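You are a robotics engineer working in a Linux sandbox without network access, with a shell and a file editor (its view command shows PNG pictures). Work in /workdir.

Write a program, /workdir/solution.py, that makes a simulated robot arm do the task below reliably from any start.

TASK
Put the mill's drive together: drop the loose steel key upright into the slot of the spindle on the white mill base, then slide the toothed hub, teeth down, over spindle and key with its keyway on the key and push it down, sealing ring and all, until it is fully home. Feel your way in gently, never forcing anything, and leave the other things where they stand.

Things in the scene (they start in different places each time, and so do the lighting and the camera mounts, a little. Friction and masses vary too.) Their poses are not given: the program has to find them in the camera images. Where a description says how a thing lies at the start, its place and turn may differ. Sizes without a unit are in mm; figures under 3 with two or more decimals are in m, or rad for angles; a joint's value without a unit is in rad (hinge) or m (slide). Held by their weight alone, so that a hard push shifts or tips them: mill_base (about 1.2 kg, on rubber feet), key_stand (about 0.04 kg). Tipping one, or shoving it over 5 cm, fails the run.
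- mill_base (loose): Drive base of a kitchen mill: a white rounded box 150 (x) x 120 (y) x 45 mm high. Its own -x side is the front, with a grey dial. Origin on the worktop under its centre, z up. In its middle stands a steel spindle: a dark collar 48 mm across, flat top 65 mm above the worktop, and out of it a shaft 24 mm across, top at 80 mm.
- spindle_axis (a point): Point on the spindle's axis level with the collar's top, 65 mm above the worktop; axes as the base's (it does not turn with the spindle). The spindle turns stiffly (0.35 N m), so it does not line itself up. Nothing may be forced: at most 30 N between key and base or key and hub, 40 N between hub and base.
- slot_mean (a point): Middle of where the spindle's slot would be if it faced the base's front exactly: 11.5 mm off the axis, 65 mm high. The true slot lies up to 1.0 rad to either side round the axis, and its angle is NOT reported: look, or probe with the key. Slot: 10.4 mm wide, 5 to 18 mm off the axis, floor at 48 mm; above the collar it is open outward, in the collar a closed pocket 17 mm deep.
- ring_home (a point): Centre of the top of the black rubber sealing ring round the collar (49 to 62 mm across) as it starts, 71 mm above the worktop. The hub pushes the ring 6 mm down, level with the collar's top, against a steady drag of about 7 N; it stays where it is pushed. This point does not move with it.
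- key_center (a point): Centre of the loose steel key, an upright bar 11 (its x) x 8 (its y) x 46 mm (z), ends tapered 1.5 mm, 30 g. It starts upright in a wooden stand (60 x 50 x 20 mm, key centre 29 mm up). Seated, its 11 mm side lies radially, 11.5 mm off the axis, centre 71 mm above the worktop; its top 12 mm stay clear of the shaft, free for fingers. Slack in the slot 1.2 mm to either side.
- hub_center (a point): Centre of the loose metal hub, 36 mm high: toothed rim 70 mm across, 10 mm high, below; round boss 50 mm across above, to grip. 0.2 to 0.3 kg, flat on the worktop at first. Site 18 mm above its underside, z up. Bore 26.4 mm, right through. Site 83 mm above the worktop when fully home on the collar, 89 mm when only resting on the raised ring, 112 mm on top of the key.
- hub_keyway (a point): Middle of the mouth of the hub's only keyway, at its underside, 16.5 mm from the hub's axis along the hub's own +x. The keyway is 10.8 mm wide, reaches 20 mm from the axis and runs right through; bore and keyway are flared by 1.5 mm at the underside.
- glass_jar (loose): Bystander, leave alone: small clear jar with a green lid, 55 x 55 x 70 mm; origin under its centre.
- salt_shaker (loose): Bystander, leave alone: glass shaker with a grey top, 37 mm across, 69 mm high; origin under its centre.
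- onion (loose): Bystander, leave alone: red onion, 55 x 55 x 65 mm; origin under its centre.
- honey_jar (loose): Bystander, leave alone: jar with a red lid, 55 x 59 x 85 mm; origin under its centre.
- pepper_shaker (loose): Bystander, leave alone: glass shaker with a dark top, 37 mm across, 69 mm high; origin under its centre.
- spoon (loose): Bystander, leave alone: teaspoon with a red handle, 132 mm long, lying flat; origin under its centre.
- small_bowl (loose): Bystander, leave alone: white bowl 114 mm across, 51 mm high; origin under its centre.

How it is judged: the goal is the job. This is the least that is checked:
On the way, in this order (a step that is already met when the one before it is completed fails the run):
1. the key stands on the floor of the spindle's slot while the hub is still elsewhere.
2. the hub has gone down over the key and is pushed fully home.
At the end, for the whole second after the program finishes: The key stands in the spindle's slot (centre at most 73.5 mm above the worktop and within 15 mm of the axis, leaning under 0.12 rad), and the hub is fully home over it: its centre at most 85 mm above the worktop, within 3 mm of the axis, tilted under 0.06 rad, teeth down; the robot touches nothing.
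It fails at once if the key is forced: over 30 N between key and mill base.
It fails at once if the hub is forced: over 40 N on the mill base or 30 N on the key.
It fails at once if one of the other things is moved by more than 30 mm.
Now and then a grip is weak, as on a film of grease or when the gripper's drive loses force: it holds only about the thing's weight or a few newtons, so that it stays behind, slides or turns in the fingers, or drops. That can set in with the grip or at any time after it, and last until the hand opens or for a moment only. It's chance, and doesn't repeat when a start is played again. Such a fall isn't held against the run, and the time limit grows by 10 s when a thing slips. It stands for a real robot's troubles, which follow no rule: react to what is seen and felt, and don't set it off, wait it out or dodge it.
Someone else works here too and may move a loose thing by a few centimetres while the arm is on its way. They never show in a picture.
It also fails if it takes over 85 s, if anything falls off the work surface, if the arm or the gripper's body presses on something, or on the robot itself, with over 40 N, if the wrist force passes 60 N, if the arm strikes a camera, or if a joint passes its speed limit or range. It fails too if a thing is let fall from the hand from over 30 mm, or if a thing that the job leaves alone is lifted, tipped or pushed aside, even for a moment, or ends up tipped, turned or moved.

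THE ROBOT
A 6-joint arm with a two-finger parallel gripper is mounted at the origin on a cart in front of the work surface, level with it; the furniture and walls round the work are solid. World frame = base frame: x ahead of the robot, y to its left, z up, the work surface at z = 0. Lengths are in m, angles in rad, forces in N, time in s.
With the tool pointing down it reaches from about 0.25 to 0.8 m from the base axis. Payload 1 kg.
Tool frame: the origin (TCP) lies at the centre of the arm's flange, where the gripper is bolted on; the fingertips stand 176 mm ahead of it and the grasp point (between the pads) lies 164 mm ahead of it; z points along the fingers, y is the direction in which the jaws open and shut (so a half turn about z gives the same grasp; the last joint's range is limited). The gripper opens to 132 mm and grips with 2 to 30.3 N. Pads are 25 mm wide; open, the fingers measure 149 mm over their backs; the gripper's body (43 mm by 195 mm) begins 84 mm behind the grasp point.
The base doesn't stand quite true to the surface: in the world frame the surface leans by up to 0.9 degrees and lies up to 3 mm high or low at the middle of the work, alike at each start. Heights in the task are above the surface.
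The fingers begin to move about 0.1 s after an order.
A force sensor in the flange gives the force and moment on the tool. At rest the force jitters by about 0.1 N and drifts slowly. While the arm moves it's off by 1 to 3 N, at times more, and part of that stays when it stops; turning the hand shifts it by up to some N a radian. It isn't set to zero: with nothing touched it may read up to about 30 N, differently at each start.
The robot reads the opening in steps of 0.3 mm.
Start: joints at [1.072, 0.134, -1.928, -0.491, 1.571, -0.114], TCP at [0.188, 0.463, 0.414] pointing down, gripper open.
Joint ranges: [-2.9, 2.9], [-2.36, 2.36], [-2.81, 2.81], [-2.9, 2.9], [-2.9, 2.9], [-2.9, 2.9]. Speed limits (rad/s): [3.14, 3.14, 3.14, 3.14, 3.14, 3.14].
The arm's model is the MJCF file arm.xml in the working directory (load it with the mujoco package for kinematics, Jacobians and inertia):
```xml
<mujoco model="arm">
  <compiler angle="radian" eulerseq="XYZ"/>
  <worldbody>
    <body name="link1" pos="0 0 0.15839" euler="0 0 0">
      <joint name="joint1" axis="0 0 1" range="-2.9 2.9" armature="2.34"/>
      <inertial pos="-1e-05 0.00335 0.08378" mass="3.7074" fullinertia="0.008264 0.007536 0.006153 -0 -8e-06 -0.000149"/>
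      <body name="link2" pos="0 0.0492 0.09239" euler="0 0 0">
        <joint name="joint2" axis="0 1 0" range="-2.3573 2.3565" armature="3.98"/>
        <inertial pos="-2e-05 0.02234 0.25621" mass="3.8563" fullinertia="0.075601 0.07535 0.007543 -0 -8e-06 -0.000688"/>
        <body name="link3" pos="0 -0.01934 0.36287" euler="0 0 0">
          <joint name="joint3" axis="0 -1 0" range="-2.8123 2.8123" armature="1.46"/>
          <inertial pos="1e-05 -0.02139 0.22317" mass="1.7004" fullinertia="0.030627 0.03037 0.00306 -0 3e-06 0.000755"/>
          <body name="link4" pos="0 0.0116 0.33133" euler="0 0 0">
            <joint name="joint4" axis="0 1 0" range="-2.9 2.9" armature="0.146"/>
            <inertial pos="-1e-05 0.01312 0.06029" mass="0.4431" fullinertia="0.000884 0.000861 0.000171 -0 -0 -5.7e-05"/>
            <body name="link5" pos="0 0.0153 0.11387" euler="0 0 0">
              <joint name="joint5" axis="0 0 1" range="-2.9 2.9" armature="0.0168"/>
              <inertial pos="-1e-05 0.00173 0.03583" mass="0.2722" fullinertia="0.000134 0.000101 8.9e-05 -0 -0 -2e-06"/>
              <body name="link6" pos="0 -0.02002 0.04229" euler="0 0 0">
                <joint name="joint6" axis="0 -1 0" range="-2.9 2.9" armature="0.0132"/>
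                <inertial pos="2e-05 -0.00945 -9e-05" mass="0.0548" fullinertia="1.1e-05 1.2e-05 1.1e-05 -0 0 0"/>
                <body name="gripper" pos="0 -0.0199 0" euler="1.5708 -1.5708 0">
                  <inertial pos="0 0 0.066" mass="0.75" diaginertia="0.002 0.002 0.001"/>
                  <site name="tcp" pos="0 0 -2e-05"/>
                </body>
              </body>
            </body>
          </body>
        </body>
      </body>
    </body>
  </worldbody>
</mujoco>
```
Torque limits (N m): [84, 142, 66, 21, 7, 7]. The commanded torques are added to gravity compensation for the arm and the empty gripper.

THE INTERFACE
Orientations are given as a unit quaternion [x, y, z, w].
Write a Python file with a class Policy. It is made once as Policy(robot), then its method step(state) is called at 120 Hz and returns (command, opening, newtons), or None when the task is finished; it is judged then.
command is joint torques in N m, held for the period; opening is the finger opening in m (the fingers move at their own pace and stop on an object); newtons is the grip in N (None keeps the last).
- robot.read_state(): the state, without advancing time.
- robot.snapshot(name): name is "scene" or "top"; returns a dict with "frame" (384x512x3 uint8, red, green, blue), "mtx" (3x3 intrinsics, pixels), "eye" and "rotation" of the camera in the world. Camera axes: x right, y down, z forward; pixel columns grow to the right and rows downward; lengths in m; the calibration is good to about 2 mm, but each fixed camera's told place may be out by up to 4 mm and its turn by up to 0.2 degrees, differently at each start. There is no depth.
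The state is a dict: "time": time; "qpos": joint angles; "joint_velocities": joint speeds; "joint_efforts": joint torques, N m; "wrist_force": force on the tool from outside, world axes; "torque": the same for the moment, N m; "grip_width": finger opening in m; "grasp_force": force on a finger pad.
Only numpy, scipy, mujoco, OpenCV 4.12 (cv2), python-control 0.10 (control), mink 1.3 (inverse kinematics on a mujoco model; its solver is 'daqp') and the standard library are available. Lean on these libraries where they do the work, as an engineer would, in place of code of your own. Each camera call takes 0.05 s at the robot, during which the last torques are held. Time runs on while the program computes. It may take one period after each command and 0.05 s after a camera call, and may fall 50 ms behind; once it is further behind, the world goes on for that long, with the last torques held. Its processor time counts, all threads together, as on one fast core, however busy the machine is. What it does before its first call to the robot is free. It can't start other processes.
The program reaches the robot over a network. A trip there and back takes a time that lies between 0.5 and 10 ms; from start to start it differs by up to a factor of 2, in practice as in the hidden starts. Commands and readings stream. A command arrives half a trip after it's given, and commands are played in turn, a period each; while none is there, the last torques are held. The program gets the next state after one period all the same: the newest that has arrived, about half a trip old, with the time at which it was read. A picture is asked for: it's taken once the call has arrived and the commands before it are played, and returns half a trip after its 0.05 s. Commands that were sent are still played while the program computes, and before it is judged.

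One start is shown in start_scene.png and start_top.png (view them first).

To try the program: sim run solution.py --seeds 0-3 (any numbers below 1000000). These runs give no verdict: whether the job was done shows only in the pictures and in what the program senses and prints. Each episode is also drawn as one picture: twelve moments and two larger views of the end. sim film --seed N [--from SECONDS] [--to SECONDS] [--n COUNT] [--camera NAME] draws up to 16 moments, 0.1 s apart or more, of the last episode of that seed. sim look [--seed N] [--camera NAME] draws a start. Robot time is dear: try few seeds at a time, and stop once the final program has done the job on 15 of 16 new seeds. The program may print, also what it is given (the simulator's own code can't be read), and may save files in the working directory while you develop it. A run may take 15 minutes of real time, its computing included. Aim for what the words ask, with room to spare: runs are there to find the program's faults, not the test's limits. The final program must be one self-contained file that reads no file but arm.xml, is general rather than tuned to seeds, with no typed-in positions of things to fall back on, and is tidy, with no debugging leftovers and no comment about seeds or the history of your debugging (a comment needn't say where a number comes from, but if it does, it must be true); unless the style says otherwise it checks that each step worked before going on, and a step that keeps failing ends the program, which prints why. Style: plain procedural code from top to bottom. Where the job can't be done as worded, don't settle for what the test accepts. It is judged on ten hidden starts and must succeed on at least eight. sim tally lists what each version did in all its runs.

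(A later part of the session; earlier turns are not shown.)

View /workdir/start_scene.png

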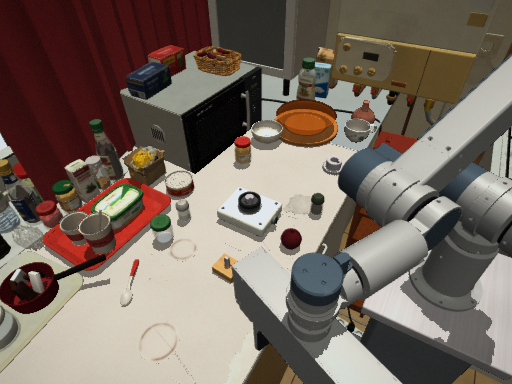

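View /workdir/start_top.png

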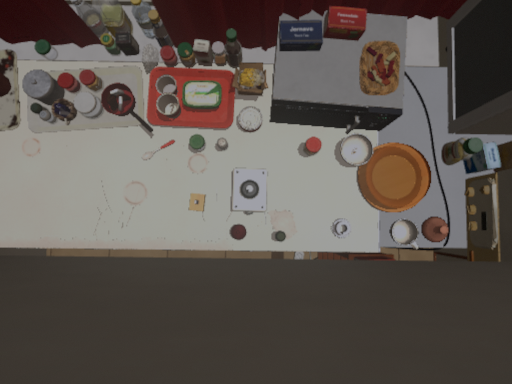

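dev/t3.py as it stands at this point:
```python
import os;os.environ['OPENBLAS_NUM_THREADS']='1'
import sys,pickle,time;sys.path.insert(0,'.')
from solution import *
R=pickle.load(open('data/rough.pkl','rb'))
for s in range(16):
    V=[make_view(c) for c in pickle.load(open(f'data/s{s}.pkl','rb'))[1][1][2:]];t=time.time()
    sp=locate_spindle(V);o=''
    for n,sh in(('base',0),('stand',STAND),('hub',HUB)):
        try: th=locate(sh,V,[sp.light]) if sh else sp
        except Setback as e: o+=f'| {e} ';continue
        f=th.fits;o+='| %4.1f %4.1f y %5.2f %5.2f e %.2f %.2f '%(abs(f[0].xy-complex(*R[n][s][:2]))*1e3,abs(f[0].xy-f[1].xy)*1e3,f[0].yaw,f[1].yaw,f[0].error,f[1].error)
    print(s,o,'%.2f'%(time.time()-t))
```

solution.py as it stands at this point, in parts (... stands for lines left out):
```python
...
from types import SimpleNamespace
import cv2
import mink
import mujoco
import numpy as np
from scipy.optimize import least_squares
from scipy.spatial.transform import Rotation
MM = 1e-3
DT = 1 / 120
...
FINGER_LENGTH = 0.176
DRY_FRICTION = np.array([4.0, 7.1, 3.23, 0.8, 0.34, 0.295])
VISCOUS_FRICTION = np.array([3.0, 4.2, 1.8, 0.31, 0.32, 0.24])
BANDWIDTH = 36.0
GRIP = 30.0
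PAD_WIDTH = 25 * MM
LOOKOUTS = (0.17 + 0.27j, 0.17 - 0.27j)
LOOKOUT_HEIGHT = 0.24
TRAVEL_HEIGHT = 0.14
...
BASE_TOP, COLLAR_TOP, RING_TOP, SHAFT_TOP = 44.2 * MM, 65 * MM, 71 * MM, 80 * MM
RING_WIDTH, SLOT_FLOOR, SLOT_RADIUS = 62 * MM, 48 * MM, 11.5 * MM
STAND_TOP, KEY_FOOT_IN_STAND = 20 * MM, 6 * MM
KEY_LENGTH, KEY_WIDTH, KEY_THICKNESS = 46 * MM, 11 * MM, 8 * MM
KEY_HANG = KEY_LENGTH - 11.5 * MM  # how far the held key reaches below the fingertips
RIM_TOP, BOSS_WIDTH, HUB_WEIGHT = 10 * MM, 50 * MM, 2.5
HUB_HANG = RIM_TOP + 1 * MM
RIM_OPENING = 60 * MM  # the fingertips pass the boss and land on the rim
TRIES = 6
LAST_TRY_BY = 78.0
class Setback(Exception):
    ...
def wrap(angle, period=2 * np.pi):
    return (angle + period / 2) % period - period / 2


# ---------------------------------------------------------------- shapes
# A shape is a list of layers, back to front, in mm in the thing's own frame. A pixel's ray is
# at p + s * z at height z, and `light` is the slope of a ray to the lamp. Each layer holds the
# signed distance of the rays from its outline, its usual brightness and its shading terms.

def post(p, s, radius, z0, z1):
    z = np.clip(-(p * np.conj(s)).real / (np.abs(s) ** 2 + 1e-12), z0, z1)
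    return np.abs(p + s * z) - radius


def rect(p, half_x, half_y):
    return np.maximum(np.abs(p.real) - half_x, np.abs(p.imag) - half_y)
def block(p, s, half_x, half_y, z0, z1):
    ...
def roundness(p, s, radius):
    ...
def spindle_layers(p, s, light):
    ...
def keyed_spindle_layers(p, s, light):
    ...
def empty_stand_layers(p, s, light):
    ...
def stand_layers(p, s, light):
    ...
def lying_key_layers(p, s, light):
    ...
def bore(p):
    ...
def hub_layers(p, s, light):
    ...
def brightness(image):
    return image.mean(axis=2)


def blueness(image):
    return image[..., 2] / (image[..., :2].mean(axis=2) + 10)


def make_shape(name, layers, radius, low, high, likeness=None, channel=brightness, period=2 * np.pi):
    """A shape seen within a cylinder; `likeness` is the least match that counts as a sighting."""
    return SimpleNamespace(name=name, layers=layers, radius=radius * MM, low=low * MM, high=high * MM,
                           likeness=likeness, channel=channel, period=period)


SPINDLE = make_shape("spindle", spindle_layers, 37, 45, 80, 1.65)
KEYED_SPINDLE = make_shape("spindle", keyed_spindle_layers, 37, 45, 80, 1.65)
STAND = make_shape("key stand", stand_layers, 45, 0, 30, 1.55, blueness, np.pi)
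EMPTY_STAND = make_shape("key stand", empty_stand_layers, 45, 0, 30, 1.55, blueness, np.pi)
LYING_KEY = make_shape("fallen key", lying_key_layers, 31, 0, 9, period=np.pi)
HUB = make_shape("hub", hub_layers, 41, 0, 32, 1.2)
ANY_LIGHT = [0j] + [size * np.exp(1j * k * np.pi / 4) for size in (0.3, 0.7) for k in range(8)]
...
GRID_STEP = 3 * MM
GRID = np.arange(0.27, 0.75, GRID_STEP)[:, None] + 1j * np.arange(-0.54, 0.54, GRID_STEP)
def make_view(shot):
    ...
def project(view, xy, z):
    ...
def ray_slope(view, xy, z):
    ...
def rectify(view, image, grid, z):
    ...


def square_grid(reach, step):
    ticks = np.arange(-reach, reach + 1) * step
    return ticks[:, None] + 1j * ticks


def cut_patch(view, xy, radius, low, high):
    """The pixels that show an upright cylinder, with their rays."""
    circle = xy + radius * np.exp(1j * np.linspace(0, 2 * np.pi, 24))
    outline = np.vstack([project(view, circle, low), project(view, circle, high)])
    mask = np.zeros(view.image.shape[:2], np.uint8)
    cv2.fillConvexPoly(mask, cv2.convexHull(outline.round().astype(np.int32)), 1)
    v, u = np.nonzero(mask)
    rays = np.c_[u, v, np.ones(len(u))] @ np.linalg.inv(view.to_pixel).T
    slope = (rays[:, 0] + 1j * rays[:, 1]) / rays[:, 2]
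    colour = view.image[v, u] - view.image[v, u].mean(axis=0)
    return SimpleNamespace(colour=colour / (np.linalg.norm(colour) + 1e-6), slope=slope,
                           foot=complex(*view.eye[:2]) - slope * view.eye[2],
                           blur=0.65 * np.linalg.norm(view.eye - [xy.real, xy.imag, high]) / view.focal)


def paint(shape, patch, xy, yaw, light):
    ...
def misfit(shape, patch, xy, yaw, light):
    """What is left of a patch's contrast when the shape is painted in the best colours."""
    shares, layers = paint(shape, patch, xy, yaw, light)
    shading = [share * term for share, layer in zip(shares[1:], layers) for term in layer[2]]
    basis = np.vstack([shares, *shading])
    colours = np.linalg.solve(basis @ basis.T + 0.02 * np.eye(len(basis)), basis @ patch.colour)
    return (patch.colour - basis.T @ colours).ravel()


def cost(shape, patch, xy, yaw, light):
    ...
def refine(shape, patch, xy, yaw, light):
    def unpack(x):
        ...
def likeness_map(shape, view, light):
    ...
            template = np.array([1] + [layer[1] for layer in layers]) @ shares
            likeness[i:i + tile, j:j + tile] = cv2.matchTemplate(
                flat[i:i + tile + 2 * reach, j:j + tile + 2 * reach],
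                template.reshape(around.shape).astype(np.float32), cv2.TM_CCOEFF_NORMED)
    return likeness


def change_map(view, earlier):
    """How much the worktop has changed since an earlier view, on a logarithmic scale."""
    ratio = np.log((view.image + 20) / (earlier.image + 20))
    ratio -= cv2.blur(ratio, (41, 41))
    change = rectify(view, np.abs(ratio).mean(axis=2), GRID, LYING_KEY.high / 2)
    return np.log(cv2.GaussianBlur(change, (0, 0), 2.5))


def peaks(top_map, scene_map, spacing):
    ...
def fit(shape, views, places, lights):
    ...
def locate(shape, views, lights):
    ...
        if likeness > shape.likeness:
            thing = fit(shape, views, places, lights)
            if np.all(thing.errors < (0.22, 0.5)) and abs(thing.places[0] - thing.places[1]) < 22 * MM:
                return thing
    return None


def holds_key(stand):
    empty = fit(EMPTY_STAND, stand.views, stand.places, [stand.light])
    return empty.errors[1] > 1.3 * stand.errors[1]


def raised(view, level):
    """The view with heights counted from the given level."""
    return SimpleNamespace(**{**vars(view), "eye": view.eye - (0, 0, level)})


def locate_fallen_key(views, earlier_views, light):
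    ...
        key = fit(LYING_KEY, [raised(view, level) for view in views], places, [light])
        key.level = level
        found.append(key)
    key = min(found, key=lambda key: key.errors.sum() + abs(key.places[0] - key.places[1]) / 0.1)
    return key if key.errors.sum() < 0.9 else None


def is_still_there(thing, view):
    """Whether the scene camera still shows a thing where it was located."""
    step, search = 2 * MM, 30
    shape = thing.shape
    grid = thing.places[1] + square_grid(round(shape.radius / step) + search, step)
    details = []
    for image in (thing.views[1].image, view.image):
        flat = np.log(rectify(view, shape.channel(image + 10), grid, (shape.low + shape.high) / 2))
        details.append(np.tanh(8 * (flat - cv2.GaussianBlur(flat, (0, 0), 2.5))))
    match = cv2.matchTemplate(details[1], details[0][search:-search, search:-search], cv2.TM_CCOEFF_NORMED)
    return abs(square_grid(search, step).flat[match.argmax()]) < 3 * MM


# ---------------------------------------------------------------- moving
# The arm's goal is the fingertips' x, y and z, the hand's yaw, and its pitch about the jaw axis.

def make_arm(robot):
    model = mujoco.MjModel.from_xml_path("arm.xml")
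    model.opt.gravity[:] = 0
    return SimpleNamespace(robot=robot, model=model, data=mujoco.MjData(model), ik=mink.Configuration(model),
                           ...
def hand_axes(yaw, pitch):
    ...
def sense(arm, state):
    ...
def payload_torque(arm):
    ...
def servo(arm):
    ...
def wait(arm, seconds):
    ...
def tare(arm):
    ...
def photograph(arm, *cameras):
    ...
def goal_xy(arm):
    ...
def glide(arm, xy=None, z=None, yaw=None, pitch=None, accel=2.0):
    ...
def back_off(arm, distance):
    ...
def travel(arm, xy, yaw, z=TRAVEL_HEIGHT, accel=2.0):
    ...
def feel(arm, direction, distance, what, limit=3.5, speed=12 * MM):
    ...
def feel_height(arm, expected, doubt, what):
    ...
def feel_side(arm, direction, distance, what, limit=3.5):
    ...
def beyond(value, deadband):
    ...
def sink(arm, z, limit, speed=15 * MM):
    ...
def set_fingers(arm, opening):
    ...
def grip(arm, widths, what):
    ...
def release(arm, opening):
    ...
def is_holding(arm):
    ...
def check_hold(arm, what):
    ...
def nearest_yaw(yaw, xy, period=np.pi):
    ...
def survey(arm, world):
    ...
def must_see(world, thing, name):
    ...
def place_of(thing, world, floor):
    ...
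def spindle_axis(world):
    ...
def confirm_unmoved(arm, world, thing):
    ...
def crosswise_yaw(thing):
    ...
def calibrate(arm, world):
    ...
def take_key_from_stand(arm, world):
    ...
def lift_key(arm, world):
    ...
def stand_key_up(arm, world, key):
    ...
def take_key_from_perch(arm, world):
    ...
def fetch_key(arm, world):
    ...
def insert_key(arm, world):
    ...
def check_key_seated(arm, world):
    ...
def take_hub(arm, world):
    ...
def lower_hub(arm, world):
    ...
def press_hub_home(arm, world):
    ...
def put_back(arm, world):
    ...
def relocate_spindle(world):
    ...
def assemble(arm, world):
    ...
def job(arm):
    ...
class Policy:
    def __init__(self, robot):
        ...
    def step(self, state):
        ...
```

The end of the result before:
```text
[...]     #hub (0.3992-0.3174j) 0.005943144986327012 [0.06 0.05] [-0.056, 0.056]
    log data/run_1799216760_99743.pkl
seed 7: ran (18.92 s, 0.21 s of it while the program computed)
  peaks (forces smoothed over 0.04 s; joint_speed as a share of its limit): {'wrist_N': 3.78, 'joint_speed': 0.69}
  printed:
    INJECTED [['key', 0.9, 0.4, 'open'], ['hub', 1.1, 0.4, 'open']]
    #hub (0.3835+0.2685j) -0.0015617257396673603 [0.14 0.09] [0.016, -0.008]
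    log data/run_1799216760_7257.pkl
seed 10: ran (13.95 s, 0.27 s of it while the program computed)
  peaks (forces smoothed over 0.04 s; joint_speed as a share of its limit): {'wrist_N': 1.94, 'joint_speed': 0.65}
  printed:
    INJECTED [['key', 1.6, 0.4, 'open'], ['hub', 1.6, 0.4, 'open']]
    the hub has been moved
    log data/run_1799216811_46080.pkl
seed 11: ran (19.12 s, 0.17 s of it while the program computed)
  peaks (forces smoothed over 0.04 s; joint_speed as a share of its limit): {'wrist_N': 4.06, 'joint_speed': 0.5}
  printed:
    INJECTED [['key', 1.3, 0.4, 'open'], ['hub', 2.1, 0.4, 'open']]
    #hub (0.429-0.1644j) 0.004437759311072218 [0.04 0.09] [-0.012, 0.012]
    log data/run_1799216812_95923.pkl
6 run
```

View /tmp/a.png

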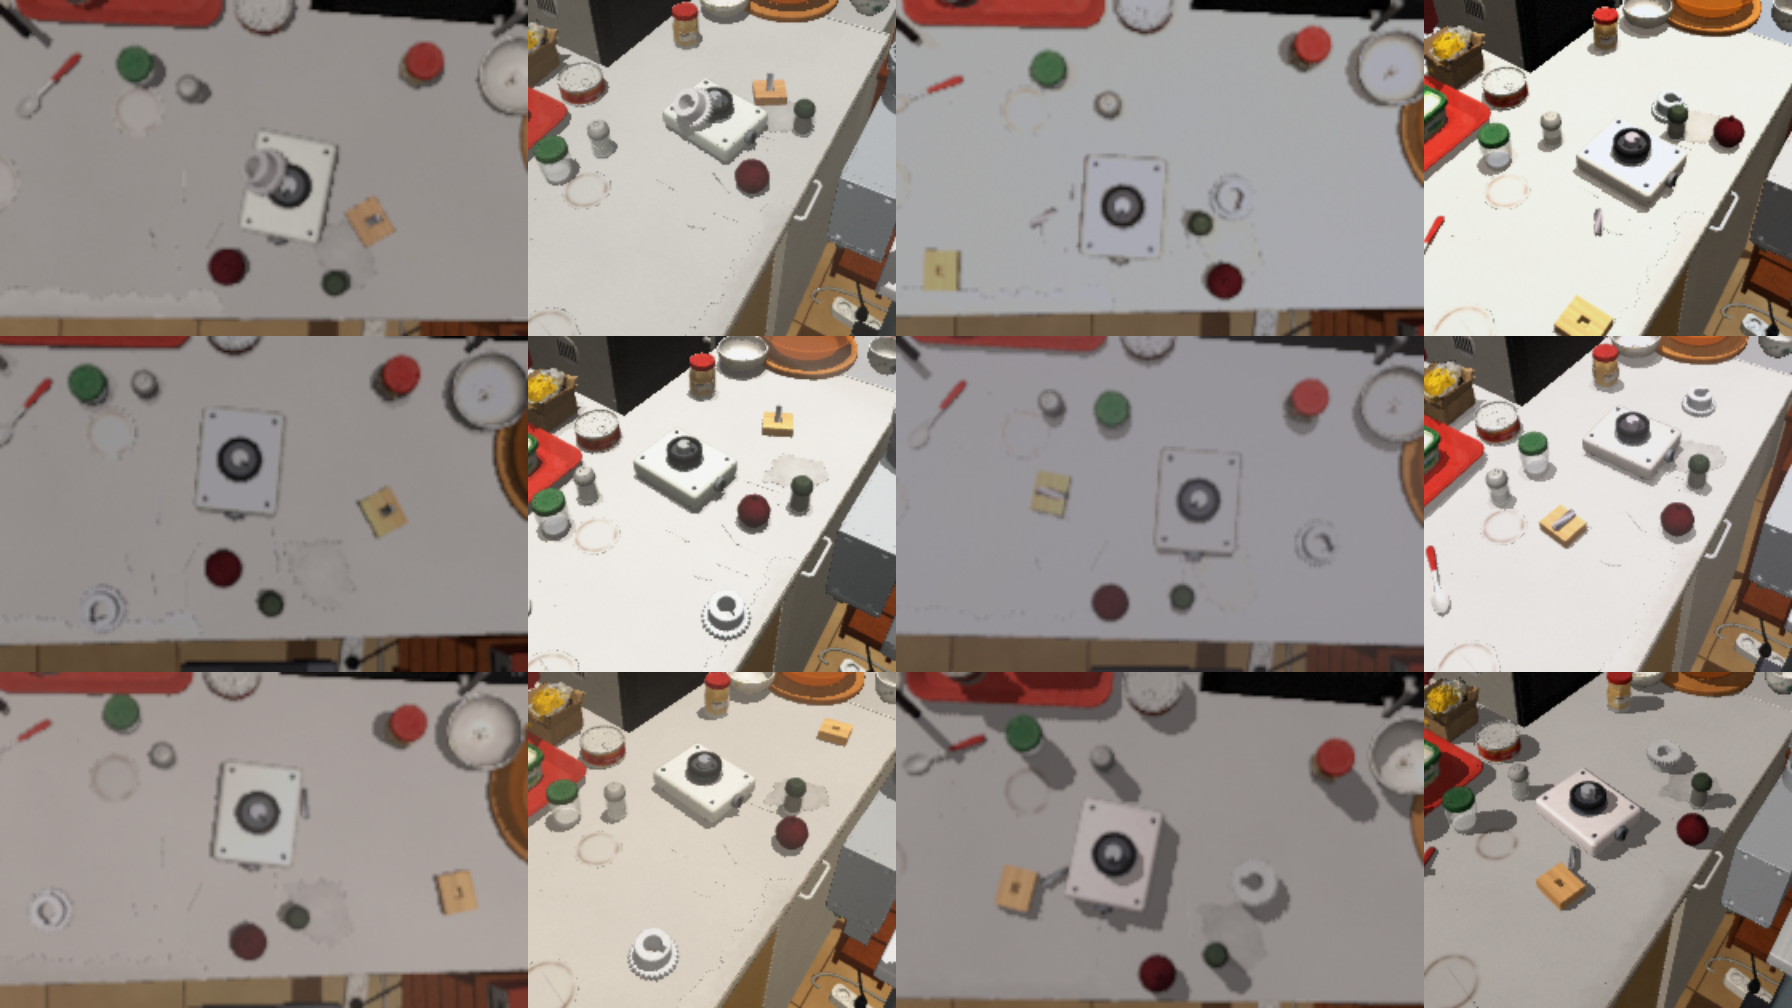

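```bash
cd /workdir; cat > dev/t5.py <<'E'
import os;os.environ['OPENBLAS_NUM_THREADS']='1'
import sys,pickle,time,glob;sys.path.insert(0,'.')
from solution import *
def match(thing,view,prep):
    step, search = 2 * MM, 30
    shape = thing.shape
    grid = thing.places[1] + square_grid(round(shape.radius / step) + search, step)
    d=[prep(np.log(rectify(view, shape.channel(im + 10), grid, (shape.low + shape.high) / 2))) for im in (thing.views[1].image, view.image)]
    m=cv2.matchTemplate(d[1], d[0][search:-search, search:-search], cv2.TM_CCOEFF_NORMED)
    g=abs(square_grid(search, step))
    return '%4.0f %.2f %.2f'%(g.flat[m.argmax()]*1e3,m[g<.003].max(),m[g>.01].max())
p1=lambda f:np.tanh(8*(f-cv2.GaussianBlur(f,(0,0),2.5)))
def p2(f):
    f=cv2.GaussianBlur(f,(0,0),.7);gx,gy=cv2.Sobel(f,-1,1,0)/8,cv2.Sobel(f,-1,0,1)/8;n=gx*gx+gy*gy+.02**2
    return np.dstack([(gx*gx-gy*gy)/n,2*gx*gy/n])
ims=[]
for n in sorted(glob.glob('data/drop/*')+glob.glob('data/old/*')):
    L,S=pickle.load(open(n,'rb'));things=None
    for i,sh in enumerate(S):
        if sh[1]=='top':
            V=[make_view(sh[2]),make_view(S[i+1][2])];sp=locate(SPINDLE,V,ANY_LIGHT);things=None;VV=V
        elif S[i-1][1]!='top' and sh[3][2]>.05 and sp:
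            things=things or [t for t in (sp,locate(STAND,V,[sp.light]),locate(HUB,V,[sp.light])) if t]
            t=min(things,key=lambda t:abs(t.places[0]-complex(*sh[3][:2])));v=make_view(sh[2])
            a,b=match(t,v,p1),match(t,v,p2)
            if t.shape is HUB or float(a.split()[1])<.8: print(n[-14:],t.shape.name,'%.1f z%.0f'%(sh[0],sh[3][2]*1e3),a,'|',b)
            if t.shape is HUB:
                u,w=project(v,t.places[1],.02).astype(int);ims.append(cv2.resize(v.image[w-45:w+25,u-35:u+35],(280,280)))
ims+=[ims[0]*0]*6
cv2.imwrite('/tmp/a.png',np.vstack([np.hstack(ims[i:i+6]) for i in (0,6)])[...,::-1])
E
python dev/t5.py
```

View /tmp/a.png

```text
1799216502.pkl spindle 16.3 z140    0 0.77 0.26 |    0 0.74 0.46
16760_1959.pkl hub 10.7 z67    0 0.73 0.20 |    0 0.64 0.33
6760_53447.pkl hub 12.1 z67    0 0.82 0.25 |    0 0.73 0.40
16760_7257.pkl hub 11.0 z67    0 0.42 0.25 |    0 0.49 0.31
6760_99743.pkl hub 12.2 z67    0 0.66 0.20 |    0 0.63 0.28
6811_46080.pkl hub 11.0 z67   48 0.03 0.22 |    2 0.30 0.22
6812_95923.pkl hub 11.6 z67    0 0.77 0.27 |    0 0.79 0.34
1799215598.pkl hub 25.3 z67    0 0.72 0.21 |    0 0.63 0.32
1799215692.pkl hub 24.9 z68    0 0.61 0.27 |    0 0.49 0.22
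1799215693.pkl hub 26.0 z67    0 0.74 0.25 |    0 0.61 0.37
1799215705.pkl hub 27.6 z68    0 0.65 0.22 |    0 0.62 0.27
1799216249.pkl spindle 3.0 z120   25 0.08 0.80 |   26 0.16 0.79
1799216249.pkl spindle 7.0 z120    0 0.77 0.25 |    0 0.69 0.53
1799216249.pkl spindle 20.9 z140    0 0.69 0.34 |    0 0.66 0.51
1799216249.pkl hub 34.3 z68    0 0.48 0.21 |    0 0.49 0.29
1799216249.pkl spindle 39.5 z140    0 0.67 0.32 |    0 0.65 0.54
1799216348.pkl spindle 3.0 z120   16 -0.09 0.84 |   16 0.18 0.81
1799216348.pkl hub 34.9 z68    0 0.59 0.35 |    0 0.41 0.20
1799216349.pkl spindle 3.2 z120   22 0.09 0.79 |   23 -0.07 0.73
1799216349.pkl hub 35.3 z69    0 0.67 0.25 |    0 0.62 0.35
1799216502.pkl spindle 16.3 z140    0 0.77 0.26 |    0 0.74 0.46
[ WARN:0@22.305] global loadsave.cpp:1063 imwrite_ Unsupported depth image for selected encoder is fallbacked to CV_8U.
```

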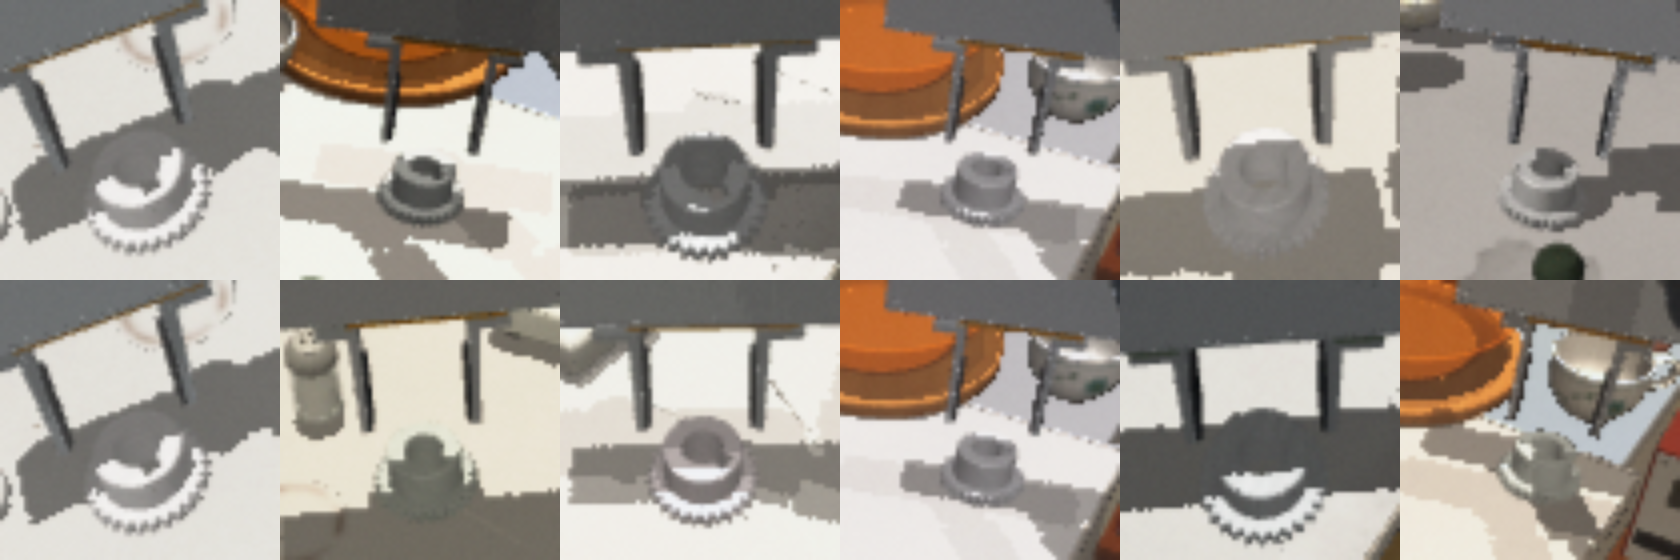

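```bash
cd /workdir; python - <<'E'
s=open('solution.py').read()
def sub(a,b):
    global s
    assert s.count(a)==1,(s.count(a),a); s=s.replace(a,b)
def between(a,b,new):
    global s
    i=s.index(a);j=s.index(b,i);s=s[:i]+new+s[j:]
between('def cut_patch','def paint','''def cut_patch(view, xy, shape, earlier=None):
    """The pixels round a shape at xy, with their rays. An earlier view serves as their backdrop."""
    circle = xy + shape.radius * np.exp(1j * np.linspace(0, 2 * np.pi, 24))
    outline = np.vstack([project(view, circle, shape.low), project(view, circle, shape.high)])
    mask = np.zeros(view.image.shape[:2], np.uint8)
    cv2.fillConvexPoly(mask, cv2.convexHull(outline.round().astype(np.int32)), 1)
    v, u = np.nonzero(mask)
    rays = np.c_[u, v, np.ones(len(u))] @ np.linalg.inv(view.to_pixel).T
    slope = (rays[:, 0] + 1j * rays[:, 1]) / rays[:, 2]
    mean = view.image[v, u].mean(axis=0)
    colour = view.image[v, u] - mean
    backdrop = np.zeros_like(colour) if earlier is None else earlier.image[v, u] - mean
    contrast = np.linalg.norm(colour - backdrop) + 1e-6
    distance = np.linalg.norm(view.eye - [xy.real, xy.imag, shape.high])
    return SimpleNamespace(colour=colour / contrast, backdrop=backdrop / contrast, slope=slope,
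                           foot=complex(*view.eye[:2]) - slope * view.eye[2], blur=0.65 * distance / view.focal)


''')
sub('''    colours = np.linalg.solve(basis @ basis.T + 0.02 * np.eye(len(basis)), basis @ patch.colour)
    return (patch.colour - basis.T @ colours).ravel()
''','''    seen = patch.colour - patch.backdrop * shares[:2].sum(axis=0)[:, None]
    colours = np.linalg.solve(basis @ basis.T + 0.02 * np.eye(len(basis)), basis @ seen)
    return (seen - basis.T @ colours).ravel()
''')
sub('''# signed distance of the rays from its outline, its usual brightness and its shading terms.
''','''# signed distance of the rays from its outline, its usual brightness and its shading terms.
# The first layer is the thing's shadow.
''')
between('def change_map','def holds_key','''def peaks(scores, spacing, count):
    """The best places of a map over the grid, with their scores."""
    scores = np.where(np.abs(GRID) < 0.8, scores, -np.inf)
    for _ in range(count):
        best = GRID.flat[scores.argmax()]
        yield best, scores.max()
        scores[np.abs(GRID - best) < spacing] = -np.inf


def fit(shape, views, places, lights, earlier=None):
    """Fit the shape in each view, the top one first. The views share their vote on the yaw."""
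    patches = [cut_patch(view, xy, shape, earlier) for view, xy in zip(views, places)]
    light = min(lights, key=lambda light: cost(shape, patches[0], places[0], 0, light))
    yaws = np.linspace(0, shape.period, 18, endpoint=False)
    fits = [SimpleNamespace(xy=xy, light=light) for xy in places]
    for _ in range(2):
        costs = [[cost(shape, patch, f.xy, yaw, f.light) for yaw in yaws] for patch, f in zip(patches, fits)]
        yaw = yaws[np.log(costs).sum(axis=0).argmin()]
        fits = [refine(shape, patch, f.xy, yaw, f.light) for patch, f in zip(patches, fits)]
    errors = np.array([f.error for f in fits])
    return SimpleNamespace(shape=shape, views=views, places=[f.xy for f in fits], errors=errors, fits=fits,
                           yaw=np.average([f.yaw for f in fits], weights=np.maximum(errors, 0.1) ** -2),
                           light=fits[0].light, slope=ray_slope(views[0], fits[0].xy, shape.high))


def locate(shape, views, lights):
    """Find a thing that stands on the worktop. Returns None if it is not to be seen."""
    top, scene = (likeness_map(shape, view, np.mean(lights)) for view in views)
    slack = 4  # grid steps by which the two cameras may disagree
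    both = top + cv2.dilate(scene, np.ones((2 * slack + 1,) * 2))
    for xy, likeness in peaks(both, shape.radius, 3):
        if likeness > shape.likeness:
            near = np.abs(GRID - xy) < (slack + 1) * GRID_STEP
            thing = fit(shape, views, [xy, GRID[near][scene[near].argmax()]], lights)
            if np.all(thing.errors < (0.22, 0.5)) and abs(thing.places[0] - thing.places[1]) < 22 * MM:
                return thing
    return None


''')
between('def raised(','def is_still_there','''def locate_fallen_key(view, earlier, light):
    """Look for a lying key where the top view has changed. Returns None if there is none."""
    change = view.image - earlier.image
    change = np.abs(change - cv2.blur(change, (41, 41))).mean(axis=2)
    change = cv2.GaussianBlur(rectify(view, change, GRID, LYING_KEY.high), (0, 0), 3)
    for xy, strength in peaks(change, LYING_KEY.radius, 5):
        if strength > 4 * np.median(change):
            key = fit(LYING_KEY, [view], [xy], [light], earlier)
            key = fit(LYING_KEY, [view], key.places, [light], earlier)
            if key.errors[0] < 0.4:
                return key
    return None


''')
between('def is_still_there','# ---------------------------------------------------------------- moving','''def edge_directions(image):
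    """The edges of an image, regardless of their sign and nearly so of their strength."""
    image = cv2.GaussianBlur(np.log(image), (0, 0), 0.7)
    dx, dy = np.gradient(image)
    return np.dstack([dx * dx - dy * dy, 2 * dx * dy]) / (dx * dx + dy * dy + 0.012 ** 2)[..., None]


def is_still_there(thing, view):
    """Whether the scene camera still shows a thing where it was located."""
    step, search = 2 * MM, 30
    shape = thing.shape
    grid = thing.places[1] + square_grid(round(shape.radius / step) + search, step)
    then, now = (edge_directions(rectify(view, shape.channel(image + 10), grid, (shape.low + shape.high) / 2))
                 for image in (thing.views[1].image, view.image))
    match = cv2.matchTemplate(now, then[search:-search, search:-search], cv2.TM_CCOEFF_NORMED)
    return abs(square_grid(search, step).flat[match.argmax()]) < 3 * MM


''')
open('solution.py','w').write(s)
E
sed -i 's/+.02\*\*2/+.012**2/' dev/t5.py; python dev/t5.py 2>/dev/null
cat > dev/t6.py <<'E'
import os;os.environ['OPENBLAS_NUM_THREADS']='1'
import sys,pickle,time,glob;sys.path.insert(0,'.')
import solution as S_
from solution import *
TIGHT=make_shape("hub", hub_layers, 28, 26, 36, 1.2)
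ims=[]
for n in sorted(glob.glob('data/drop/*'))+sorted(glob.glob('data/old/*'))[:5]:
    L,S=pickle.load(open(n,'rb'));T=[[make_view(S[i][2]),make_view(S[i+1][2])] for i,s in enumerate(S) if s[1]=='top'][:3]
    if len(T)<2: continue
    sp=locate(SPINDLE,T[0],ANY_LIGHT);view,earlier=T[1][0],T[0][0]
    st=locate(STAND,T[1],[sp.light]);print(n[-14:],'stand',st and (holds_key(st),st.errors.round(2)),'spindle',locate(SPINDLE,T[1],ANY_LIGHT) is not None)
    change = view.image - earlier.image
    change = np.abs(change - cv2.blur(change, (41, 41))).mean(axis=2)
    change = cv2.GaussianBlur(rectify(view, change, GRID, LYING_KEY.high), (0, 0), 3)
    for xy, strength in peaks(change, LYING_KEY.radius, 3):
        key = fit(LYING_KEY, [view], [xy], [sp.light], earlier);key = fit(LYING_KEY, [view], key.places, [sp.light], earlier)
        print('    %.1f'%(strength/np.median(change)),np.round(key.places[0],3),'%.2f %.2f'%(key.yaw,key.errors[0]))
    k=locate_fallen_key(view,earlier,sp.light)
    if k:
        c=k.places[0]+np.exp(1j*k.yaw)*np.array([23+5j,23-5j,-23-5j,-23+5j])*MM;uv=project(view,c,.009);u,w=uv.mean(0).astype(int)
        im=cv2.resize(view.image[w-15:w+15,u-15:u+15],(300,300),interpolation=cv2.INTER_CUBIC).clip(0,255).astype(np.uint8);cv2.polylines(im,[((uv-[u-15,w-15]+.5)*10).astype(np.int32)],True,(255,0,0));ims.append(im)
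    for sh in (HUB,TIGHT):
        h=locate(sh,T[-1],[sp.light]);print('    hub',h and (np.round(h.places[0],4),h.errors.round(2),[round(f.yaw,2) for f in h.fits]))
cv2.imwrite('/tmp/a.png',np.hstack(ims)[...,::-1])
E
python dev/t6.py
```

View /tmp/a.png

```text
1799216502.pkl spindle 16.3 z140    0 0.77 0.26 |    0 0.72 0.46
16760_1959.pkl hub 10.7 z67    0 0.73 0.20 |    0 0.63 0.32
6760_53447.pkl hub 12.1 z67    0 0.82 0.25 |    0 0.72 0.40
16760_7257.pkl hub 11.0 z67    0 0.42 0.25 |    0 0.49 0.31
6760_99743.pkl hub 12.2 z67    0 0.66 0.20 |    0 0.63 0.27
6811_46080.pkl hub 11.0 z67   48 0.03 0.22 |    0 0.35 0.24
6812_95923.pkl hub 11.6 z67    0 0.77 0.27 |    0 0.79 0.33
1799215598.pkl hub 25.3 z67    0 0.72 0.21 |    0 0.62 0.31
1799215692.pkl hub 24.9 z68    0 0.61 0.27 |    0 0.50 0.22
1799215693.pkl hub 26.0 z67    0 0.74 0.25 |    0 0.59 0.36
1799215705.pkl hub 27.6 z68    0 0.65 0.22 |    0 0.63 0.26
1799216249.pkl spindle 3.0 z120   25 0.08 0.80 |   26 0.16 0.78
1799216249.pkl spindle 7.0 z120    0 0.77 0.25 |    0 0.68 0.52
1799216249.pkl spindle 20.9 z140    0 0.69 0.34 |    0 0.65 0.50
1799216249.pkl hub 34.3 z68    0 0.48 0.21 |    0 0.48 0.26
1799216249.pkl spindle 39.5 z140    0 0.67 0.32 |    0 0.63 0.53
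1799216348.pkl spindle 3.0 z120   16 -0.09 0.84 |   16 0.19 0.79
1799216348.pkl hub 34.9 z68    0 0.59 0.35 |    0 0.40 0.19
1799216349.pkl spindle 3.2 z120   22 0.09 0.79 |   23 -0.07 0.72
1799216349.pkl hub 35.3 z69    0 0.67 0.25 |    0 0.60 0.33
1799216502.pkl spindle 16.3 z140    0 0.77 0.26 |    0 0.72 0.46
1799216502.pkl stand (np.False_, array([0.04, 0.05])) spindle True
    55.7 (0.598+0.104j) 0.84 0.25
    44.7 (0.492-0.27j) 0.86 0.21
    28.6 (0.603+0.114j) 1.01 0.18
    hub (np.complex128(0.439+0.1951j), array([0.12, 0.08]), [np.float64(3.09), np.float64(3.04)])
    hub (np.complex128(0.439+0.195j), array([0.07, 0.02]), [np.float64(3.08), np.float64(3.07)])
16760_1959.pkl stand (np.True_, array([0.09, 0.05])) spindle True
    37.0 (0.45-0.123j) 1.74 0.62
    7.5 (0.486-0.132j) 0.89 0.82
    4.4 (0.441-0.1j) 0.55 0.95
    hub None
    hub None
6760_53447.pkl stand (np.False_, array([0.06, 0.06])) spindle True
    51.7 (0.368+0.359j) 2.26 0.15
    41.3 (0.446+0.204j) 2.28 0.23
    34.3 (0.446+0.204j) 2.29 0.23
    hub (np.complex128(0.3456-0.0674j), array([0.02, 0.04]), [np.float64(0.71), np.float64(0.7)])
    hub (np.complex128(0.4709-0.0836j), array([0.05, 0.06]), [np.float64(3.31), np.float64(3.35)])
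16760_7257.pkl stand (np.True_, array([0.06, 0.03])) spindle True
    50.0 (0.491-0.18j) 2.62 0.78
    13.1 (0.488-0.144j) 0.50 1.20
    6.7 (0.44-0.154j) 1.40 0.99
    hub (np.complex128(0.3522+0.2445j), array([0.14, 0.08]), [np.float64(2.47), np.float64(2.47)])
    hub (np.complex128(0.352+0.2444j), array([0.1 , 0.02]), [np.float64(2.48), np.float64(2.45)])
6760_99743.pkl stand (np.False_, array([0.17, 0.14])) spindle True
    39.5 (0.519+0.184j) 1.39 0.31
    10.4 (0.524+0.198j) 1.21 0.33
    10.2 (0.508+0.145j) 0.20 0.93
    hub (np.complex128(0.4538-0.2213j), array([0.08, 0.05]), [np.float64(4.12), np.float64(4.22)])
    hub (np.complex128(0.4537-0.2213j), array([0.05, 0.04]), [np.float64(4.12), np.float64(4.22)])
6811_46080.pkl stand (np.False_, array([0.07, 0.09])) spindle True
    79.3 (0.568-0.054j) 0.01 0.09
    50.8 (0.423-0.284j) 1.23 0.32
    24.8 (0.567-0.054j) 0.01 0.10
    hub (np.complex128(0.4119+0.3318j), array([0.1, 0.1]), [np.float64(3.26), np.float64(3.24)])
    hub (np.complex128(0.4118+0.3318j), array([0.1 , 0.04]), [np.float64(3.26), np.float64(3.22)])
6812_95923.pkl stand (np.False_, array([0.05, 0.19])) spindle True
    85.3 (0.473+0.181j) 2.37 0.26
    70.5 (0.455+0.235j) 0.18 0.42
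    33.2 (0.466+0.189j) 2.18 0.39
    hub None
    hub (np.complex128(0.4704-0.1068j), array([0.03, 0.36]), [np.float64(1.54), np.float64(0.45)])
1799215598.pkl stand (np.False_, array([0.08, 0.06])) spindle True
    37.1 (0.489+0.007j) 1.56 0.71
    23.7 (0.45-0.114j) 1.45 0.16
    5.5 (0.441-0.165j) 0.17 0.89
    hub (np.complex128(0.5431+0.3404j), array([0.08, 0.14]), [np.float64(2.75), np.float64(2.77)])
    hub (np.complex128(0.5432+0.3386j), array([0.09, 0.05]), [np.float64(2.73), np.float64(2.78)])
1799215692.pkl stand (np.False_, array([0.06, 0.05])) spindle True
    42.8 (0.531-0.059j) 1.58 0.53
    40.0 (0.499-0.234j) 0.13 0.17
    3.3 (0.378+0.033j) 0.21 1.47
    hub (np.complex128(0.5529+0.1588j), array([0.13, 0.07]), [np.float64(2.95), np.float64(2.93)])
    hub (np.complex128(0.5522+0.1588j), array([0.1 , 0.02]), [np.float64(2.89), np.float64(2.94)])
1799215693.pkl stand (np.False_, array([0.04, 0.04])) spindle True
    46.8 (0.492-0.27j) 0.86 0.23
    35.4 (0.615+0.104j) 2.30 0.54
    4.3 (0.486-0.248j) 1.91 0.50
    hub (np.complex128(0.439+0.1951j), array([0.12, 0.08]), [np.float64(3.09), np.float64(3.04)])
    hub (np.complex128(0.439+0.195j), array([0.07, 0.02]), [np.float64(3.07), np.float64(3.07)])
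1799215705.pkl stand (np.False_, array([0.04, 0.04])) spindle True
    33.0 (0.519+0.187j) -0.01 0.26
    29.9 (0.504-0.033j) 1.05 0.70
    6.2 (0.547-0.016j) 2.27 0.44
    hub (np.complex128(0.3991-0.3179j), array([0.06, 0.05]), [np.float64(3.42), np.float64(3.53)])
    hub (np.complex128(0.3991-0.3179j), array([0.04, 0.04]), [np.float64(3.42), np.float64(3.51)])
```

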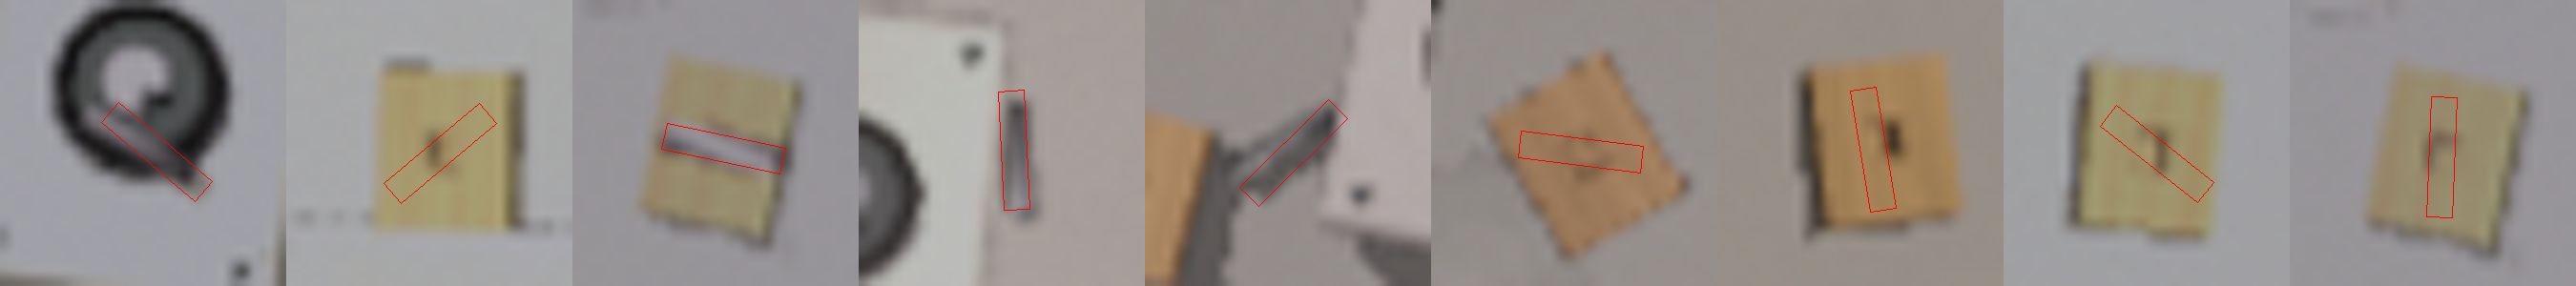

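```bash
cd /workdir; python - <<'E'
s=open('solution.py').read()
def sub(a,b):
    global s
    assert s.count(a)==1,(s.count(a),a); s=s.replace(a,b)
def between(a,b,new):
    global s
    i=s.index(a);j=s.index(b,i);s=s[:i]+new+s[j:]
between('def make_shape','ANY_LIGHT','''def make_shape(name, layers, cylinder, likeness=None, errors=None, channel=brightness, period=2 * np.pi):
    """A shape, seen within a cylinder (radius, bottom, top in mm).

    A sighting needs at least `likeness` in the search and at most `errors` in the fit of each view.
    """
    radius, low, high = np.multiply(cylinder, MM)
    return SimpleNamespace(name=name, layers=layers, radius=radius, low=low, high=high,
                           likeness=likeness, errors=errors, channel=channel, period=period)


SPINDLE = make_shape("spindle", spindle_layers, (37, 45, 80), 1.65, (0.15, 0.4))
KEYED_SPINDLE = make_shape("spindle", keyed_spindle_layers, (37, 45, 80), 1.65, (0.15, 0.4))
STAND = make_shape("key stand", stand_layers, (45, 0, 30), 1.6, (0.3, 0.5), blueness, np.pi)
EMPTY_STAND = make_shape("key stand", empty_stand_layers, (45, 0, 30), period=np.pi)
LYING_KEY = make_shape("fallen key", lying_key_layers, (31, 0, 9), errors=(0.4,), period=np.pi)
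HUB = make_shape("hub", hub_layers, (41, 0, 32), 1.2, (0.22, 0.3))
HUB_TOP = make_shape("hub", hub_layers, (28, 26, 36), 1.2, (0.2, 0.25))  # for a hub in a crowded spot
''')
between('def locate(','def holds_key','''def sightings(shape, views, lights):
    """Whatever stands on the worktop and fits the shape in both views, likeliest first."""
    top, scene = (likeness_map(shape, view, np.mean(lights)) for view in views)
    slack = 4  # grid steps by which the two cameras may disagree
    both = top + cv2.dilate(scene, np.ones((2 * slack + 1,) * 2))
    for xy, likeness in peaks(both, shape.radius, 3):
        if likeness > shape.likeness:
            near = np.abs(GRID - xy) < (slack + 1) * GRID_STEP
            thing = fit(shape, views, [xy, GRID[near][scene[near].argmax()]], lights)
            if np.all(thing.errors < shape.errors) and abs(thing.places[0] - thing.places[1]) < 22 * MM:
                yield thing


def locate(shape, views, lights):
    return next(sightings(shape, views, lights), None)


def is_steel(thing, points, z, dimmest):
    """Whether the given points of a thing are grey, and bright enough beside the worktop."""
    view = thing.views[0]
    grid = thing.places[0] + np.exp(1j * thing.yaw) * points[None]
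    colour = np.median(rectify(view, view.image, grid, z), axis=(0, 1))
    worktop = np.median(rectify(view, view.image, GRID[::4, ::4], 0.0), axis=(0, 1))
    ratio = colour / worktop
    return ratio.min() > 0.75 * ratio.max() and ratio.mean() > dimmest


def locate_hub(views, light):
    """Find the hub standing teeth down on the worktop. Returns None if it does not."""
    face = 20 * MM * np.exp(1j * np.linspace(0.6, 2 * np.pi - 0.6, 16))
    for shape in (HUB, HUB_TOP):
        for hub in sightings(shape, views, [light]):
            if is_steel(hub, face, 36 * MM, 0.8):
                return hub
    return None


''')
between('def locate_fallen_key','def edge_directions','''def change_map(view, earlier, z):
    """How much the view differs from an earlier one, over the grid at height z."""
    change = view.image - earlier.image
    return rectify(view, np.abs(change - cv2.blur(change, (61, 61))).mean(axis=2), GRID, z)


def locate_fallen_key(view, earlier, light):
    """Look for a lying key where the top view has changed. Returns None if there is none."""
    change = cv2.GaussianBlur(change_map(view, earlier, LYING_KEY.high), (0, 0), 3)
    for xy, strength in peaks(change, LYING_KEY.radius, 5):
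        if strength > 8 * np.median(change):
            key = fit(LYING_KEY, [view], [xy], [light], earlier)
            key = fit(LYING_KEY, [view], key.places, [light], earlier)
            steel = is_steel(key, np.linspace(-18, 18, 13) * MM, LYING_KEY.high, 0.3)
            if steel and key.errors < LYING_KEY.errors:
                return key
    return None


def locate_stray_hub(view, earlier, near):
    """The middle of a hub-sized change in the top view on or beside the base, or None."""
    changed = (change_map(view, earlier, RING_TOP) > 6).astype(np.float32)
    share = cv2.GaussianBlur(changed, (0, 0), 20 * MM / GRID_STEP) * (np.abs(GRID - near) < 0.13)
    return GRID.flat[share.argmax()] if share.max() > 0.45 else None


''')
open('solution.py','w').write(s)
E
cat > dev/t6.py <<'E'
import os;os.environ['OPENBLAS_NUM_THREADS']='1'
import sys,pickle,time,glob;sys.path.insert(0,'.')
from solution import *
ims=[]
for n in sorted(glob.glob('data/drop/*'))+sorted(glob.glob('data/old/*'))[:5]:
    L,S=pickle.load(open(n,'rb'));T=[[make_view(S[i][2]),make_view(S[i+1][2])] for i,s in enumerate(S) if s[1]=='top'][:3]
    if len(T)<2: continue
    sp=locate(SPINDLE,T[0],ANY_LIGHT)
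    k=locate_fallen_key(T[1][0],T[0][0],sp.light);h=locate_hub(T[-1],sp.light);x=locate_stray_hub(T[-1][0],T[-2][0],sp.places[0])
    print(n[-14:],'key',k and np.round(k.places[0],3),'hub',h and (np.round(h.places[0],3),h.errors.round(2)),'stray',x)
    if x:
        u,w=project(T[-1][0],x,.071);im=cv2.resize(T[-1][0].image[int(w)-20:int(w)+20,int(u)-20:int(u)+20],(400,400),interpolation=cv2.INTER_CUBIC).clip(0,255).astype(np.uint8);cv2.circle(im,(int(205+u%1*10),int(205+w%1*10)),5,(255,0,0));ims.append(im)
cv2.imwrite('/tmp/a.png',np.hstack(ims)[...,::-1])
R=pickle.load(open('data/rough.pkl','rb'))
for s in range(16):
    V=[make_view(c) for c in pickle.load(open(f'data/s{s}.pkl','rb'))[1][1][2:]];sp=locate(SPINDLE,V,ANY_LIGHT);h=locate_hub(V,sp.light);st=locate(STAND,V,[sp.light])
    o='%d hub %s stand %s'%(s,h and round(abs(h.places[0]-complex(*R['hub'][s][:2]))*1e3),st and round(abs(st.places[0]-complex(*R['stand'][s][:2]))*1e3))
    for name in('hub','stand'):
      for v in V:
        p=cut_patch(v,complex(*R[name][s][:2]),make_shape('',None,(50,0,45)))
        m=np.zeros((384,512),np.uint8);cv2.fillConvexPoly(m,cv2.convexHull(project(v,p.foot,0.).round().astype(np.int32)),1)
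        v.image=cv2.inpaint(v.image.astype(np.uint8),m,3,cv2.INPAINT_TELEA).astype(np.float32)
    h=locate_hub(V,sp.light);st=locate(STAND,V,[sp.light])
    print(o,'| erased:',h and (h.places,h.errors),st and (st.places,st.errors))
E
python dev/t6.py
```

View /tmp/a.png

```text
1799216502.pkl key (0.598+0.104j) hub (np.complex128(0.439+0.195j), array([0.12, 0.08])) stray None
16760_1959.pkl key None hub None stray (0.5190000000000002+0.03900000000000048j)
6760_53447.pkl key (0.446+0.204j) hub (np.complex128(0.471-0.084j), array([0.05, 0.06])) stray None
16760_7257.pkl key None hub (np.complex128(0.352+0.245j), array([0.14, 0.08])) stray None
6760_99743.pkl key (0.519+0.184j) hub (np.complex128(0.454-0.221j), array([0.08, 0.05])) stray None
6811_46080.pkl key (0.568-0.054j) hub (np.complex128(0.412+0.332j), array([0.1, 0.1])) stray None
6812_95923.pkl key (0.473+0.181j) hub None stray None
1799215598.pkl key None hub (np.complex128(0.543+0.34j), array([0.08, 0.14])) stray None
1799215692.pkl key None hub (np.complex128(0.553+0.159j), array([0.13, 0.07])) stray None
1799215693.pkl key None hub (np.complex128(0.439+0.195j), array([0.12, 0.08])) stray None
1799215705.pkl key None hub (np.complex128(0.399-0.318j), array([0.06, 0.05])) stray None
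0 hub 5 stand 1 | erased: None None
1 hub 5 stand 2 | erased: None None
2 hub 3 stand 3 | erased: None None
3 hub 3 stand 2 | erased: None None
4 hub 5 stand 1 | erased: None None
5 hub 6 stand 4 | erased: None None
6 hub 3 stand 4 | erased: None None
7 hub 4 stand 0 | erased: None None
8 hub None stand 2 | erased: None None
9 hub 3 stand 5 | erased: None None
10 hub 3 stand 1 | erased: None None
11 hub 3 stand 7 | erased: None None
12 hub 5 stand 3 | erased: None None
13 hub 3 stand 3 | erased: None None
14 hub 3 stand None | erased: None None
15 hub 4 stand 3 | erased: None None
```

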